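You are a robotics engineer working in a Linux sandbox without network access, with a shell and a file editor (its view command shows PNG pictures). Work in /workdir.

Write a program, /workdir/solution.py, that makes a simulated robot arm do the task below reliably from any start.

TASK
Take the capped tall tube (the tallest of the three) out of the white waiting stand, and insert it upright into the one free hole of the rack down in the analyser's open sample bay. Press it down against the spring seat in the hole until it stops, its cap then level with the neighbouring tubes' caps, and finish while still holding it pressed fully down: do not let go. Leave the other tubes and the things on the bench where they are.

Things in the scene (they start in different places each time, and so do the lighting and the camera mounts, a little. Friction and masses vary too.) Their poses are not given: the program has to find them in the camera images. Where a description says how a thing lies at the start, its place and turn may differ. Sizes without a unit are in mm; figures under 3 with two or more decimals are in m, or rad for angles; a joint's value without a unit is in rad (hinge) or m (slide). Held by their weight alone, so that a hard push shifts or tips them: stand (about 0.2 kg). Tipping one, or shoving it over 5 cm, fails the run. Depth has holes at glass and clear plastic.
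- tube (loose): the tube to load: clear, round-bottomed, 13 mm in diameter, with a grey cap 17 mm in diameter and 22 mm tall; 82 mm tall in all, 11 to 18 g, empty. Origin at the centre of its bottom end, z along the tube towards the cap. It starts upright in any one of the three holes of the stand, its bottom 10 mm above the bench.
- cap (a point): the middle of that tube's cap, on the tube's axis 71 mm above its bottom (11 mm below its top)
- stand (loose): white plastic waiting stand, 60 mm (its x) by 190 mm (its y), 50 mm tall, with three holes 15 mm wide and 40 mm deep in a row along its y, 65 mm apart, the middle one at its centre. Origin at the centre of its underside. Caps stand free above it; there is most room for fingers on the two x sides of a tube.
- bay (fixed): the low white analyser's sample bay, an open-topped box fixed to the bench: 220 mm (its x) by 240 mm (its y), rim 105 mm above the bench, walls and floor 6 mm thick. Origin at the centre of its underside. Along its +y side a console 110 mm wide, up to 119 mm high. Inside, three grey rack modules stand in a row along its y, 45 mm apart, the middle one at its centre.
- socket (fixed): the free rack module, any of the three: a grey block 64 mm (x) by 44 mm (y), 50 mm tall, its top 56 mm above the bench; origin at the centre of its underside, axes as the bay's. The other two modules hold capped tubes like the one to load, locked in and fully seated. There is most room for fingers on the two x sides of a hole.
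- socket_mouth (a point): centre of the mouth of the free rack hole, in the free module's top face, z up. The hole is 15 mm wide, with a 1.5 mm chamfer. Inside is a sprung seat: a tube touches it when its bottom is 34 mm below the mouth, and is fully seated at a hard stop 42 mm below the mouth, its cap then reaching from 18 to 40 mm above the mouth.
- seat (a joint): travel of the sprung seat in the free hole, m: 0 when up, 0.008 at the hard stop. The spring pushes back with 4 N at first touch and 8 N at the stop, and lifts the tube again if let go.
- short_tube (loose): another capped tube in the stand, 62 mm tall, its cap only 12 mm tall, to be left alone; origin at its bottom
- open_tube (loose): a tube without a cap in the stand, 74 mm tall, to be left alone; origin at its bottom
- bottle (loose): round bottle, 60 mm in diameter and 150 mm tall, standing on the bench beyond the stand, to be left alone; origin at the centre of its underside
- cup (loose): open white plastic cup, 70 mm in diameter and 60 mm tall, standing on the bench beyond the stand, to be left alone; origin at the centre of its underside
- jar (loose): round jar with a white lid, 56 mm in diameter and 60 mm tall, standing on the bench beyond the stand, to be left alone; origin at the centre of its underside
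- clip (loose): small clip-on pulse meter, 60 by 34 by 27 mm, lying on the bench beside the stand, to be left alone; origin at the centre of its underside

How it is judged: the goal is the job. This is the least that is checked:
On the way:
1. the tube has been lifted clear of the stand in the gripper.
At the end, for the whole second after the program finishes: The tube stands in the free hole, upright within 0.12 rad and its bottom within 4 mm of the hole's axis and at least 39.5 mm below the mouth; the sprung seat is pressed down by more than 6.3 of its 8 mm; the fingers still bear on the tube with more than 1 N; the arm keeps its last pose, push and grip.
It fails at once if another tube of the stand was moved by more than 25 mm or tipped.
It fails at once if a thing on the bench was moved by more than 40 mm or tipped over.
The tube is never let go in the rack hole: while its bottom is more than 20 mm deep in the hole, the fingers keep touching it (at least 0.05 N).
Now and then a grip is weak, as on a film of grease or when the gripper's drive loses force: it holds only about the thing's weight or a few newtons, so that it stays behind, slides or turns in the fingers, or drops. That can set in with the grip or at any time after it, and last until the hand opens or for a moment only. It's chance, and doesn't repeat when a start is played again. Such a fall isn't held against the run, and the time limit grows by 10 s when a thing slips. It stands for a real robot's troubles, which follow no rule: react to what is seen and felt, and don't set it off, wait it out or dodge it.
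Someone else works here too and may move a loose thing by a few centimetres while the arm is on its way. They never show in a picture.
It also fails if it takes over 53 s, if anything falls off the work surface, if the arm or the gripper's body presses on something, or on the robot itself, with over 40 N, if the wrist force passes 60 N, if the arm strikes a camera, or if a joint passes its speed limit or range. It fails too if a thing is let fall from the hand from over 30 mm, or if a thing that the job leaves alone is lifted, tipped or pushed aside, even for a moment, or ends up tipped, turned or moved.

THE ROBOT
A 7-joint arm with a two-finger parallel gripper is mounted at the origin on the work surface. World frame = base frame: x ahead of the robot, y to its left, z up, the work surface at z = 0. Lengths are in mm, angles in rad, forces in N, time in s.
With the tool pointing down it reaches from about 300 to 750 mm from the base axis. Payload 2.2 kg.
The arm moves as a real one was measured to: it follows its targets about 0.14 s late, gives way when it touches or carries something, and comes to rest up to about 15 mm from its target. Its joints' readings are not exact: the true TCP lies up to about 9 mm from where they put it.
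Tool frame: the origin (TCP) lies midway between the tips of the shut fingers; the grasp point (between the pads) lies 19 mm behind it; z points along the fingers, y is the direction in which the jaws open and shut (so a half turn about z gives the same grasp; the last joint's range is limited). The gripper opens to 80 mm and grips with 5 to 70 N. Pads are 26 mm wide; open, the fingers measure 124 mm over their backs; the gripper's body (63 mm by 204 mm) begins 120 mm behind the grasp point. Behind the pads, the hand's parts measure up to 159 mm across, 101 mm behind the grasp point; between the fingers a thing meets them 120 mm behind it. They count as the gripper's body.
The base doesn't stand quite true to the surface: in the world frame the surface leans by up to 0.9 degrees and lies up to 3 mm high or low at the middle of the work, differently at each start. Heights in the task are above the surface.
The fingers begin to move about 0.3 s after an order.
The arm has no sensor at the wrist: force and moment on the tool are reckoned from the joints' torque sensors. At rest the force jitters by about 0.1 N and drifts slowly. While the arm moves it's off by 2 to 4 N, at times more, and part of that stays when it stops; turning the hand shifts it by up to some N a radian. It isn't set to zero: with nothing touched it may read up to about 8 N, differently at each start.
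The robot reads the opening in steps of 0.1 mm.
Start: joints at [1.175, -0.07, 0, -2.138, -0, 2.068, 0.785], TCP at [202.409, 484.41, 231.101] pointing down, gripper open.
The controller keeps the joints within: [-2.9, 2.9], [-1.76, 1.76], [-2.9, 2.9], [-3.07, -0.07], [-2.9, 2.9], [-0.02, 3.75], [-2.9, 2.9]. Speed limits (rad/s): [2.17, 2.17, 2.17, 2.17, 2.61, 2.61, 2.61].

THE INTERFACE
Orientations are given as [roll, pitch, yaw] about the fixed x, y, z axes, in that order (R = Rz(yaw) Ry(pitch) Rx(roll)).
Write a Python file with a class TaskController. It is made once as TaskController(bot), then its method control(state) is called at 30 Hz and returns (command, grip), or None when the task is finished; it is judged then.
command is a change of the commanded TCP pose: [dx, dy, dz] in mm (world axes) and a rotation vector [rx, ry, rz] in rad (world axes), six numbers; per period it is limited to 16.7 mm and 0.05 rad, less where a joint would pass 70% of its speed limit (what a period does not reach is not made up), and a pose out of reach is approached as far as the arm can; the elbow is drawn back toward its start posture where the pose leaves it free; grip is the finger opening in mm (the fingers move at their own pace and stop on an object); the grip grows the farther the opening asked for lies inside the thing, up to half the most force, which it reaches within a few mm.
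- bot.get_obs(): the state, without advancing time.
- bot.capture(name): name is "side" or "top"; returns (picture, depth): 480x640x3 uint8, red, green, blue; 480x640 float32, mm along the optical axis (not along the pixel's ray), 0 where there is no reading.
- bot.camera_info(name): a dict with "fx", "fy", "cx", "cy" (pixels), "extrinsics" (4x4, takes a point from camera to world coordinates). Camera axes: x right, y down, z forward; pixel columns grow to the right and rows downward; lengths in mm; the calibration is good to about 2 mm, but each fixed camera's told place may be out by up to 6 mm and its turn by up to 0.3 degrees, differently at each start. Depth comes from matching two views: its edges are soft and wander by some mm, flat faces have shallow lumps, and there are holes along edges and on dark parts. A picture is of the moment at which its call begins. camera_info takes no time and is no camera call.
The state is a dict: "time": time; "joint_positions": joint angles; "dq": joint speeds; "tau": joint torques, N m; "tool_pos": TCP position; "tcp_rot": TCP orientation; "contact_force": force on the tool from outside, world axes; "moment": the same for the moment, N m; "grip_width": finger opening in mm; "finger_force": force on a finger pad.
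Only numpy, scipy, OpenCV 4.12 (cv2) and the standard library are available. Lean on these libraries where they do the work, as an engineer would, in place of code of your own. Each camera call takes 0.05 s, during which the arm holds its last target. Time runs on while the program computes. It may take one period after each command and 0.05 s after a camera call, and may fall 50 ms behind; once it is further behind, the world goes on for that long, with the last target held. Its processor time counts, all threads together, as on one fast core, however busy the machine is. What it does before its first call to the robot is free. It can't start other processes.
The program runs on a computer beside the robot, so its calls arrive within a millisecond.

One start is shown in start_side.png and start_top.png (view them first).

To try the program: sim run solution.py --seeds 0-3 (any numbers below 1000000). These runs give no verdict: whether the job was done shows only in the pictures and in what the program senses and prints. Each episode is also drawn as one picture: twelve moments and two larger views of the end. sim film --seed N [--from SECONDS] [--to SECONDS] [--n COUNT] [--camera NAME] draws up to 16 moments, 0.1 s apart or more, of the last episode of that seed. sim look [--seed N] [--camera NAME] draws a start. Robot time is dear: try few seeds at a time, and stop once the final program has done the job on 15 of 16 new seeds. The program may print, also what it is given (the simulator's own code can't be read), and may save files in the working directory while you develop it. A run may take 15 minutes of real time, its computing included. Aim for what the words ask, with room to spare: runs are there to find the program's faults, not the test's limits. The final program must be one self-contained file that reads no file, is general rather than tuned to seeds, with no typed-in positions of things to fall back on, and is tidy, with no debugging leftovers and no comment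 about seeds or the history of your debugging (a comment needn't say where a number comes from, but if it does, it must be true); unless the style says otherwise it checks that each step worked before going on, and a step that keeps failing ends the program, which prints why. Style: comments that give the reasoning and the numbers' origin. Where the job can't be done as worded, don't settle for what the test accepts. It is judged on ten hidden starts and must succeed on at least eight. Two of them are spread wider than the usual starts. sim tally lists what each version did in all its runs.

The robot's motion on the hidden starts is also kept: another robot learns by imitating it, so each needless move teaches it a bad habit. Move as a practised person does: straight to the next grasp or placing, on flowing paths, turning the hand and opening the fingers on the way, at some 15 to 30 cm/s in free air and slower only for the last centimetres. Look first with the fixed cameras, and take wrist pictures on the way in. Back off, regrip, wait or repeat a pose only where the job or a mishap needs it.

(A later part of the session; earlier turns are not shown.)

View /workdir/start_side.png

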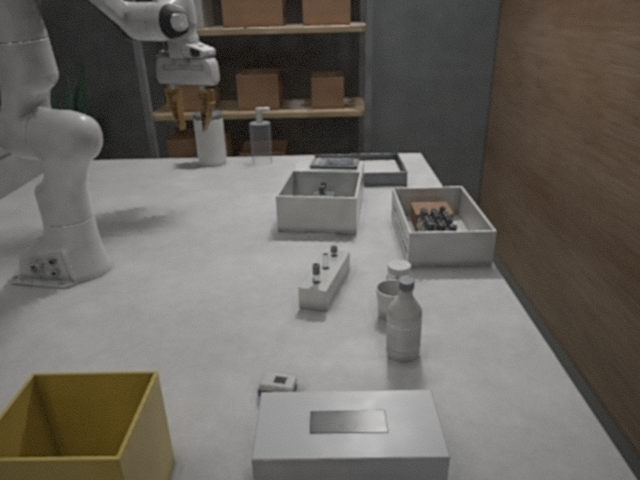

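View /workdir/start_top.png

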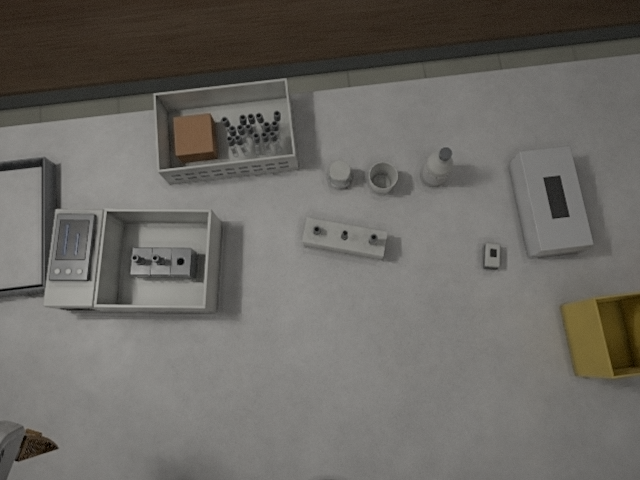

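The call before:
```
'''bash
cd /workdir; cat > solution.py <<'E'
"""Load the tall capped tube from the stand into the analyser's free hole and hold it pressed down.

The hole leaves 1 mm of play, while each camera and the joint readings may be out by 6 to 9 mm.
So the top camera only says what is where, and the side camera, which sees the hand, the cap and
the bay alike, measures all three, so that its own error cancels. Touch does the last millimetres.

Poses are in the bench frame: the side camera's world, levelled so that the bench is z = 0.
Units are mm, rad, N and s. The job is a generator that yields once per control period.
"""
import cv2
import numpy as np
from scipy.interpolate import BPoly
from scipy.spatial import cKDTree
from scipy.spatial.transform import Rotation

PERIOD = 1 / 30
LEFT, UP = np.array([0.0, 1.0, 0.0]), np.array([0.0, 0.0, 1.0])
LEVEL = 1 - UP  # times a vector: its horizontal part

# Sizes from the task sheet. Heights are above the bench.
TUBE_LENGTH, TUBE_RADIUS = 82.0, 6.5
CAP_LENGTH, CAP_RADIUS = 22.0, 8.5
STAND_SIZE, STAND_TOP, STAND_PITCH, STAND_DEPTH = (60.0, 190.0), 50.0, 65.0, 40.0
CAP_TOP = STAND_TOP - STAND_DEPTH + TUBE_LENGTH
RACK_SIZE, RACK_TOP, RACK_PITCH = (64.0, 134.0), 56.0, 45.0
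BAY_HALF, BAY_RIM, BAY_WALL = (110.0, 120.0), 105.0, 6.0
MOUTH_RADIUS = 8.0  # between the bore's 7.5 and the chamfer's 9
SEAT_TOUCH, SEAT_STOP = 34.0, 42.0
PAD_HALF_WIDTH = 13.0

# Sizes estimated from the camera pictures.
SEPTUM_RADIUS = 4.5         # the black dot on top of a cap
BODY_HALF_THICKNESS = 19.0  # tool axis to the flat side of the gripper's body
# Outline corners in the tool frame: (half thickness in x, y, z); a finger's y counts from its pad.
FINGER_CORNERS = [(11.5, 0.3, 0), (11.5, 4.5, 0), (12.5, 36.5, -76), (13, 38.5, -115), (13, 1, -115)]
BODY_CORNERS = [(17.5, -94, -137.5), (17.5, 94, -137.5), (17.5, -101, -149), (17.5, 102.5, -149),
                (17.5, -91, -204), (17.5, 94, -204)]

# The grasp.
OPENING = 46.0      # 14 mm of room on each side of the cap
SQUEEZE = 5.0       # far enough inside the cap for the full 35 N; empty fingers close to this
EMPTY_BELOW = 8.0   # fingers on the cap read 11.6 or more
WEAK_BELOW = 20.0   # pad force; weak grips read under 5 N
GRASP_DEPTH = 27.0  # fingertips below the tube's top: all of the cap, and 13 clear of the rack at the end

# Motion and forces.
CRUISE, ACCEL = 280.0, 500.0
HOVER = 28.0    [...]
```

```text
# 18 ran (22.59 s, 0.16 s of it while the program computed) {wrist_N: 16.69, joint_speed: 0.48}
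   9.1 s: the grip has gone weak; taking a new grip in the stand.
   21.1 s: seated 44.6 mm deep, held down with 15 N.
   SLIP weak@8.87(load/carry/lower_to z124) 3.4N
   close [  0.2   0.7 -25.7] lift [ 1.3  1.6] enter 1.0s F1.8 [ 0.9  2.2] end [  2.6   2.1 -44.6] [-0.6 -0.3 15.1] w11.6
# 19 ran (12.82 s, 0.19 s of it while the program computed) {wrist_N: 15.36, joint_speed: 0.43}
   11.3 s: seated 49.1 mm deep, held down with 15 N.
   close [  0.6  -0.4 -27.5] lift [ 1.3  0.9] enter 0.6s F1.9 [ 0.6 -0.4] end [  1.7  -0.9 -49.1] [-1.8 -1.0 15.2] w11.7
# 20 ran (11.55 s, 0.08 s of it while the program computed) {wrist_N: 14.59, joint_speed: 0.36}
   10.1 s: seated 43.9 mm deep, held down with 15 N.
   close [  0.9   0.0 -28.1] lift [ 1.5  1.0] enter 0.7s F0.7 [ 1.4  0.3] end [  2.1   0.2 -43.9] [-1.9 -0.8 15.0] w13.5
# 21 ran (12.28 s, 0.05 s of it while the program computed) {wrist_N: 15.52, joint_speed: 0.4}
   10.9 s: seated 44.9 mm deep, held down with 16 N.
   close [  0.5   0.4 -28.4] lift [ 1.1  1.2] enter 0.8s F2.6 [ 0.6  0.5] end [  1.8   0.6 -44.9] [-1.0 -0.3 16.0] w13.5
# 22 ran (11.93 s) {wrist_N: 15.76, joint_speed: 0.39}
   10.5 s: seated 44.7 mm deep, held down with 15 N.
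   close [  0.7   0.4 -28.3] lift [ 1.2  1.4] enter 0.7s F1.1 [ 1.0  0.1] end [  2.1  -0.0 -44.7] [-1.3  0.5 14.9] w13.5
# 23 ran (12.08 s, 0.05 s of it while the program computed) {wrist_N: 16.12, joint_speed: 0.4}
   10.7 s: seated 41.3 mm deep, held down with 15 N.
   close [  0.2  -0.1 -29.0] lift [ 0.9  1.1] enter 0.8s F1.2 [ 1.5  0.8] end [  2.6   1.3 -41.3] [-1.6  0.5 15.2] w13.5
2.80 reach [-80.7 253.8 122.8] e [ 1.0 -4.6 -0.2] [-5  4  1] t [ 0.4 -2.1  0.0] F [-2.1 -1.7 -0.1] 46.0 0.0
2.90 reach [-72.8 226.2 119.9] e [ 1.6 -3.5 -0.3] [ 1  4 -1] t [ 0.6 -1.8 -0.1] F [-0.8 -3.0  1.2] 46.0 0.0
3.00 reach [-64.5 201.6 116.5] e [ 1.7 -5.4 -0.5] [-4  4 -1] t [ 0.7 -2.0 -0.1] F [-2.5 -2.1  1.4] 46.0 0.0
3.10 reach [-55.5 176.8 112.7] e [ 1.2 -6.9 -0.9] [-12   4   0] t [ 0.6 -2.6 -0.3] F [-1.6 -3.2  0.1] 46.0 0.0
3.25 reach [-44.6 141.3 105.3] e [  3.6 -11.9  -2.2] [-8  2  3] t [ 1.1 -4.2 -0.8] F [-1.2 -3.0 -1.0] 46.0 0.0
3.40 reach [-31.5 107.6  95.5] e [  3.2 -16.8  -3.9] [-20  11   1] t [ 1.3 -6.7 -1.5] F [-2.0 -2.2  0.4] 46.0 0.0
3.50 reach [-25.4  80.1  88.7] e [  4.8 -13.5  -5.9] [-12   7   5] t [ 1.9 -6.5 -2.2] F [-1.8 -2.0  0.0] 46.0 0.0
3.65 reach [-14.9  45.5  75.1] e [ 4.1 -9.3 -9.1] [ 6  3  3] t [ 2.0 -6.4 -4.4] F [-1.4 -4.2  0.9] 46.0 0.0
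3.75 reach [-10.0  31.2  62.4] e [ 3.6 -9.5 -7.2] [ 7 -3  3] t [ 2.6 -6.9 -5.3] F [-1.4 -1.9  0.5] 46.0 0.0
3.90 reach [-6.7 13.4 43.4] e [ 4.5 -5.1 -5.3] [ 16 -14   5] t [ 3.9 -7.4 -6.5] F [-1.1 -2.0  1.2] 46.0 0.0
4.05 reach [-4.9  5.9 26.6] e [ 4.5 -3.2 -2.3] [ 13 -14   3] t [ 5.5 -8.5 -7.2] F [-1.1 -2.7 -0.4] 46.0 0.0
4.15 reach [-3.1  4.6 19.5] e [ 3.0 -3.4 -2.6] [ 9 -8  2] t [ 6.8 -9.4 -7.8] F [-0.0 -2.8  0.8] 46.0 0.0
4.30 reach [-2.9  2.7  8.6] e [ 3.1 -2.2 -2.8] [ 7 -6  3] t [  8.3 -10.7  -9.3] F [-1.9 -3.0  1.6] 46.0 0.0
4.40 reach [-1.8  2.5  1.0] e [ 2.0 -2.2 -1.9] [ 5 -1  0] t [  9.2 -11.5 -10.2] F [-1.5 -3.6  0.3] 46.0 0.0
4.55 reach [-1.5  1.9 -9.9] e [ 1.7 -1.8 -1.2] [ 4 -3  1] t [ 10.3 -12.5 -10.9] F [-2.5 -2.9 -0.5] 46.0 0.0
4.70 reach [ -1.1   1.2 -19.2] e [ 1.2 -1.2 -0.0] [ 3 -3  0] t [ 11.0 -13.3 -11.1] F [-1.1 -2.3  0.4] 46.0 0.0
4.80 close [ -0.8   0.8 -23.6] e [ 0.8 -0.8  0.4] [ 3 -2  0] t [ 11.4 -13.7 -11.0] F [-1.9 -4.4 -0.1] 46.0 0.0
4.90 close [ -0.1   1.4 -26.2] e [ 0.2 -1.4  0.9] [ 0 -1  0] t [ 11.5 -14.1 -10.7] F [-2.0 -2.5 -0.1] 46.0 0.0
5.00 close [  0.5   1.6 -27.5] e [-0.5 -1.6  1.1] [-2  2  0] t [ 11.4 -14.8 -10.3] F [-0.8 -3.6 -0.8] 46.0 0.0
5.10 close [ -0.0   1.3 -28.6] e [ 0.0 -1.3  1.8] [-1  0 -3] t [ 11.3 -15.0  -9.7] F [-2.5 -4.8 -0.5] 44.8 0.0
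5.20 close [ -0.2   1.1 -29.1] e [ 0.1 -1.1  2.2] [ 0 -2 -4] t [ 11.4 -15.0  -8.8] F [-1.9 -5.2  0.4] 36.8 0.0
5.30 close [  0.2   1.3 -28.5] e [-0.2 -1.3  1.5] [ 0 -1 -3] t [ 11.3 -15.0  -8.1] F [-0.8 -5.4  0.4] 27.0 0.0
5.40 close [  0.3   1.2 -27.7] e [-0.3 -1.2  0.7] [-1 -1 -2] t [ 11.2 -15.0  -7.7] F [ 0.2 -5.3 -0.3] 17.0 0.0
5.50 load/rise_to [  0.3   0.9 -27.3] e [-0.3 -0.9  0.7] [ 0 -1 -2] t [ 11.1 -15.0  -7.5] F [-0.2 -5.6 -0.6] 13.5 35.0
5.60 load/rise_to [  0.5   0.1 -25.0] e [-0.5 -0.1  0.7] [ 4 -2 -1] t [ 10.9 -15.0  -7.1] F [-1.3 -3.0 -0.9] 13.5 35.0
5.70 load/rise_to [  1.1   1.3 -18.8] e [-1.1 -1.3 -0.0] [ 5 -2  0] t [ 10.5 -15.0  -7.0] F [-0.6 -2.9 -1.7] 13.5 35.0
5.80 load/rise_to [ 1.3  1.6 -9.6] e [-1.3 -1.6 -1.1] [ 4 -1  1] t [ 10.0 -15.0  -7.3] F [-2.7 -2.6 -1.2] 13.5 35.0
5.90 load/rise_to [ 1.2  1.1  0.5] e [-1.2 -1.1 -1.6] [ 3  0  1] t [  9.5 -15.0  -7.9] F [-2.2 -3.8 -0.0] 13.5 35.0
6.00 load/carry/arc_to [  1.1   1.1  10.6] e [-1.1 -0.9 -0.9] [ 2  0  1] t [  8.9 -15.0  -8.3] F [-1.4 -3.4  0.1] 13.5 35.0
6.10 load/carry/arc_to [  0.9   1.8  21.9] e [-1.0  0.1  0.6] [ 2 -2  1] t [  7.9 -14.2  -7.7] F [-1.8 -3.5 -1.7] 13.5 35.0
6.20 load/carry/arc_to [  0.4   5.8  36.4] e [-0.9  1.8  1.2] [ 4 -3  1] t [  6.1 -11.1  -5.8] F [-1.7 -4.6 -1.7] 13.5 35.0
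6.30 load/carry/arc_to [-0.6 17.4 53.8] e [-0.7  1.8 -0.1] [ 6 -4  2] t [ 3.7 -6.5 -3.7] F [-0.5 -4.9 -0.2] 13.5 35.0
6.40 load/carry/arc_to [-2.3 36.8 71.5] e [-0.2 -0.2 -2.3] [ 8 -6  2] t [ 1.8 -3.2 -2.4] F [-1.0 -3.1  0.8] 13.5 35.0
6.50 load/carry/arc_to [-4.7 60.6 86.5] e [ 0.8 -2.3 -3.9] [ 9 -6  1] t [ 0.9 -2.0 -2.2] F [-0.0 -3.2 -0.1] 13.5 35.0
6.60 load/carry/arc_to [-7.1 85.9 98.0] e [ 1.4 -3.3 -4.5] [10 -6  1] t [ 0.8 -1.7 -2.1] F [-0.9 -3.8 -0.2] 13.5 35.0
6.70 load/carry/arc_to [ -9.1 112.1 106.7] e [ 1.7 -3.6 -4.3] [11 -8  0] t [ 0.8 -1.6 -2.1] F [-2.2 -2.8  0.9] 13.5 35.0
6.80 load/carry/arc_to [-10.9 139.3 113.4] e [ 1.6 -3.9 -4.3] [10 -8  0] t [ 0.7 -1.7 -2.0] F [-1.8 -3.6  0.1] 13.5 35.0
6.90 load/carry/arc_to [-12.9 166.8 118.8] e [ 1.7 -4.1 -4.5] [10 -8 -1] t [ 0.8 -1.8 -2.0] F [-1.0 -2.8 -0.2] 13.5 35.0
7.00 load/carry/arc_to [-15.3 193.5 122.8] e [ 2.3 -3.2 -4.7] [12 -9 -2] t [ 0.9 -1.6 -2.0] F [-0.8 -3.3  0.3] 13.5 35.0
7.10 load/carry/arc_to [-17.5 221.1 125.3] e [ 2.6 -3.0 -4.7] [10 -7 -1] t [ 1.0 -1.4 -2.0] F [ 0.7 -3.0  1.8] 13.5 35.0
7.20 load/carry/arc_to [-19.6 248.9 126.8] e [ 2.8 -3.0 -4.8] [10 -7 -1] t [ 1.1 -1.3 -2.0] F [-1.4 -1.6  1.1] 13.5 35.0
7.30 load/carry/arc_to [-21.5 277.4 127.1] e [ 2.8 -3.5 -4.8] [ 9 -7 -2] t [ 1.2 -1.4 -2.1] F [-1.3 -1.7 -0.4] 13.5 35.0
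7.40 load/carry/arc_to [-24.1 305.4 126.2] e [ 3.4 -3.6 -4.7] [ 9 -8 -1] t [ 1.3 -1.5 -2.1] F [ 0.0 -3.3 -0.6] 13.5 35.0
7.50 load/carry/arc_to [-26.9 333.1 124.3] e [ 4.3 -3.5 -4.8] [  9 -10  -1] t [ 1.6 -1.5 -2.1] F [-0.6 -1.8 -1.4] 13.5 35.0
7.65 load/carry/arc_to [-30.8 373.9 118.9] e [ 4.7 -0.5 -5.8] [10 -9 -2] t [ 1.9 -0.4 -2.3] F [-0.7 -1.0 -0.0] 13.5 35.0
7.75 load/carry/arc_to [ -0.5 -94.7  96.5] e [ 5.8  3.9 -7.3] [10 -9  0] t [ 2.3  0.7 -2.8] F [-0.1 -4.3  0.3] 13.5 35.0
7.90 load/carry/arc_to [ -1.9 -53.7  83.5] e [ 4.4 -1.7 -5.8] [11 -7 -1] t [ 2.2  0.2 -3.4] F [-1.6 -1.5 -0.5] 13.5 35.0
8.00 load/carry/arc_to [ -3.6 -32.6  72.9] e [ 4.8 -4.9 -3.1] [11 -9 -1] t [ 2.8 -1.4 -3.0] F [-1.6  0.1 -0.6] 13.5 35.0
8.15 load/carry/arc_to [ -4.4 -16.5  61.7] e [ 4.3 -1.6 -5.2] [  8 -11   2] t [ 3.7 -1.9 -3.7] F [-1.3 -1.8 -0.4] 13.5 35.0
8.30 load/carry/arc_to [-4.2 -1.8 48.5] e [ 3.7 -5.7 -4.4] [  7 -10   2] t [ 4.5 -3.9 -5.3] F [-0.5 -1.3  0.6] 13.5 35.0
8.40 load/carry/lower_to [-3.6  1.9 39.9] e [ 3.0 -5.6 -2.9] [ 6 -9  2] t [ 5.4 -5.6 -5.9] F [-0.5 -3.1  0.1] 13.5 35.0
8.50 load/carry/lower_to [-3.5  2.3 32.6] e [ 3.0 -4.0 -1.6] [  6 -10   2] t [ 6.2 -7.1 -6.4] F [-0.2 -0.9  0.5] 13.5 35.0
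8.60 load/carry/lower_to [-2.3  2.9 27.3] e [ 1.9 -3.7 -1.8] [ 5 -6  2] t [ 6.9 -8.4 -6.9] F [-1.1 -1.8  1.4] 13.5 35.0
8.70 load/carry/lower_to [-2.3  2.7 22.2] e [ 2.0 -3.1 -1.8] [ 4 -6  1] t [ 7.7 -9.6 -7.5] F [-1.3 -1.9  0.4] 13.5 35.0
8.80 load/carry/lower_to [-1.9  2.1 16.9] e [ 1.7 -2.4 -1.5] [ 3 -5  1] t [  8.3 -10.6  -8.1] F [-0.3 -2.3 -0.1] 13.5 35.0
8.90 load/carry/lower_to [-1.5  1.9 11.8] e [ 1.3 -2.1 -1.0] [ 3 -4  0] t [  8.8 -11.4  -8.6] F [-0.7 -3.2  0.2] 15.2 4.3
9.00 load/enter [-1.4  1.7  7.6] e [ 1.1 -1.8 -0.7] [ 2 -4  0] t [  9.2 -11.9  -8.8] F [ 0.4  0.7 -0.3] 15.6 3.1
9.10 load/enter [-1.1  1.6  4.5] e [ 0.9 -1.6 -0.9] [ 1 -4  0] t [  9.2 -11.9  -8.8] F [ 0.8 -1.2 -0.9] 15.6 3.1
9.20 put_back/rise_to [-1.1  1.8  2.7] e [-0.1 -0.2  1.4] [ 0 -5 -1] t [  9.1 -12.0  -8.5] F [ 1.0 -0.1 -0.5] 15.6 3.1
9.30 put_back/carry/arc_to [-1.3  2.7  5.2] e [ 0.2 -1.1  0.9] [ 0 -4 -3] t [  9.1 -12.3  -8.0] F [ 0.1  0.7  0.2] 15.6 3.1
9.45 put_back/carry/arc_to [-0.9  1.6 14.0] e [ 0.0 -1.6  2.3] [ 1 -2 -1] t [  8.6 -12.6  -6.5] F [ 0.2  0.0 -1.6] 15.6 3.1
9.55 put_back/carry/arc_to [-0.2 -2.5 25.6] e [-0.5 -1.5  0.3] [ 3 -5  3] t [  7.5 -11.4  -5.1] F [-0.0  2.0 -1.6] 15.6 3.1
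9.65 put_back/carry/arc_to [  0.5 -10.8  39.7] e [-0.6 -2.0 -1.8] [ 4 -5  4] t [ 5.0 -8.9 -4.2] F [ 1.2  2.2  1.7] 15.6 3.1
9.75 put_back/carry/arc_to [  0.3 -23.1  53.2] e [ 0.7 -4.5 -2.6] [ 4 -5  3] t [ 2.9 -6.2 -3.2] F [ 0.1  0.8  0.0] 15.6 3.1
9.85 put_back/carry/arc_to [ -0.3 -40.6  66.0] e [ 2.6 -7.2 -3.3] [ 6 -7  2] t [ 2.1 -5.0 -2.4] F [-0.4  0.2  1.1] 15.6 3.1
9.95 put_back/carry/arc_to [  0.4 -63.3  76.8] e [ 3.5 -8.2 -3.8] [ 7 -7  3] t [ 1.8 -4.4 -2.1] F [-0.7  3.0  0.9] 15.6 3.1
10.05 put_back/carry/arc_to [  2.3 -89.2  85.5] e [ 3.6 -8.0 -4.3] [ 8 -7  5] t [ 1.7 -4.0 -2.0] F [-0.5  1.1 -0.5] 15.6 3.1
10.15 put_back/carry/arc_to [   4.3 -115.6   92.5] e [ 3.4 -8.3 -4.8] [ 9 -8  5] t [ 1.6 -3.8 -2.0] F [-0.1  1.0  0.4] 15.6 3.1
10.25 put_back/carry/arc_to [-26.9 348.6 115.8] e [ 3.2 -8.5 -5.0] [ 9 -7  6] t [ 1.5 -3.8 -2.1] F [-0.7  1.0 -1.5] 15.6 3.1
10.35 put_back/carry/arc_to [-25.3 321.2 119.6] e [ 3.6 -8.8 -5.2] [ 9 -7  6] t [ 1.5 -3.8 -2.2] F [-0.5  0.9  0.5] 15.6 3.1
10.45 put_back/carry/arc_to [-23.2 293.9 122.0] e [ 3.5 -9.3 -5.3] [ 9 -6  6] t [ 1.5 -3.9 -2.3] F [-1.5  1.3 -1.0] 15.6 3.1
10.55 put_back/carry/arc_to [-20.6 266.2 122.6] e [ 2.8 -9.5 -4.6] [ 9 -6  6] t [ 1.4 -4.0 -2.1] F [ 0.2  1.5 -1.5] 15.6 3.1
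10.65 put_back/carry/arc_to [-19.0 238.2 122.4] e [ 3.1 -9.4 -4.2] [ 9 -7  6] t [ 1.3 -4.1 -1.9] F [-1.3  1.0 -1.0] 15.6 3.1
10.75 put_back/carry/arc_to [-17.8 210.6 121.9] e [ 4.0 -9.6 -4.5] [ 8 -8  6] t [ 1.5 -4.1 -1.9] F [ 0.5 -0.2 -0.2] 15.6 3.1
10.85 put_back/carry/arc_to [-16.3 182.3 120.7] e [ 4.5 -9.3 -5.2] [10 -7  5] t [ 1.8 -4.1 -2.1] F [-1.2  0.5  2.7] 15.6 3.1
10.95 put_back/carry/arc_to [-14.8 154.4 117.8] e [ 5.0 -9.1 -5.3] [ 9 -7  5] t [ 2.0 -4.0 -2.2] F [-0.3 -0.2 -0.0] 15.6 3.1
11.10 put_back/carry/arc_to [-11.3 115.0 111.0] e [  5.1 -13.4  -6.6] [10 -8  7] t [ 2.1 -5.1 -2.7] F [ 0.1  0.1 -0.3] 15.6 3.1
11.25 put_back/carry/arc_to [ -8.0  74.5 100.7] e [  4.8 -10.1  -7.2] [ 9 -5  5] t [ 2.4 -5.5 -3.5] F [-1.2 -1.8  1.0] 15.6 3.1
11.35 put_back/carry/arc_to [-6.8 51.7 91.1] e [ 4.9 -7.2 -5.6] [ 7 -6  5] t [ 2.9 -5.2 -3.7] F [-1.0 -1.4 -1.5] 15.6 3.1
11.50 put_back/carry/arc_to [-5.1 29.7 76.3] e [ 4.6 -6.8 -4.2] [  9 -12   5] t [ 3.6 -5.6 -3.8] F [-0.8 -0.9 -1.7] 15.6 3.1
11.60 put_back/carry/arc_to [-2.8 19.5 68.0] e [ 2.8 -5.9 -4.2] [ 8 -6  1] t [ 3.8 -6.5 -4.3] F [ 0.0  0.6  2.5] 15.6 3.1
11.75 put_back/carry/arc_to [-3.8  9.1 55.1] e [ 4.2 -3.5 -3.3] [ 8 -9  3] t [ 5.4 -7.2 -5.4] F [-0.2 -1.1 -0.8] 15.6 3.1
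11.85 put_back/carry/lower_to [-2.4  6.4 47.7] e [ 2.9 -3.2 -1.9] [ 8 -7  1] t [ 6.2 -7.9 -5.9] F [ 0.3 -0.7  0.1] 15.6 3.1
11.95 put_back/carry/lower_to [-1.7  5.0 42.2] e [ 2.1 -3.1 -1.6] [ 8 -5  1] t [ 7.0 -8.9 -6.3] F [-0.3 -1.5 -0.0] 15.6 3.1
12.05 put_back/carry/lower_to [-2.0  4.2 37.4] e [ 2.4 -2.8 -1.7] [ 7 -5  2] t [ 7.8 -9.9 -6.9] F [-1.1 -0.4 -1.3] 15.6 3.1
12.15 put_back/carry/lower_to [-1.7  3.7 32.4] e [ 2.1 -2.5 -1.6] [ 7 -3  1] t [  8.6 -10.9  -7.5] F [-0.9 -1.5  0.3] 15.6 3.1
12.25 put_back/carry/lower_to [-1.5  3.4 27.2] e [ 1.8 -2.2 -1.2] [ 5 -3  2] t [  9.4 -11.8  -8.1] F [ 0.4 -0.7 -1.0] 15.6 3.1
12.35 put_back/carry/lower_to [-1.2  2.8 22.5] e [ 1.5 -1.7 -0.7] [ 5 -3  2] t [ 10.0 -12.5  -8.4] F [-0.8 -1.0  0.6] 15.6 3.1
12.45 put_back/enter [-0.6  2.4 18.6] e [ 0.9 -1.3 -0.5] [ 5 -3  1] t [ 10.2 -12.7  -8.5] F [-0.2  2.1  2.1] 15.6 3.1
12.55 put_back/enter [-0.4  2.4 16.0] e [ 0.7 -1.3 -0.6] [ 4 -3  1] t [ 10.2 -12.7  -8.5] F [ 0.3  1.1  0.0] 15.6 3.1
12.65 put_back/enter [  0.1   2.6  14.7] e [ 0.2 -1.4 -1.6] [ 3 -2  1] t [ 10.2 -12.7  -8.5] F [-0.6  1.4 -1.5] 15.6 3.1
12.75 put_back/enter [  0.3   2.9  13.3] e [ 0.1 -1.8 -2.7] [ 2 -1  1] t [ 10.2 -12.7  -8.5] F [-0.0 -0.5 -1.4] 15.6 3.1
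12.85 put_back/enter [  0.2   3.1  11.2] e [ 0.1 -1.9 -3.2] [ 1 -1  1] t [ 10.2 -12.7  -8.5] F [ 0.9 -0.5  0.0] 15.6 3.1
12.95 put_back/enter [ 0.3  3.2  8.5] e [ 0.0 -2.0 -3.0] [ 1 -1  1] t [ 10.2 -12.7  -8.5] F [ 1.2  0.1  1.4] 15.6 3.1
```

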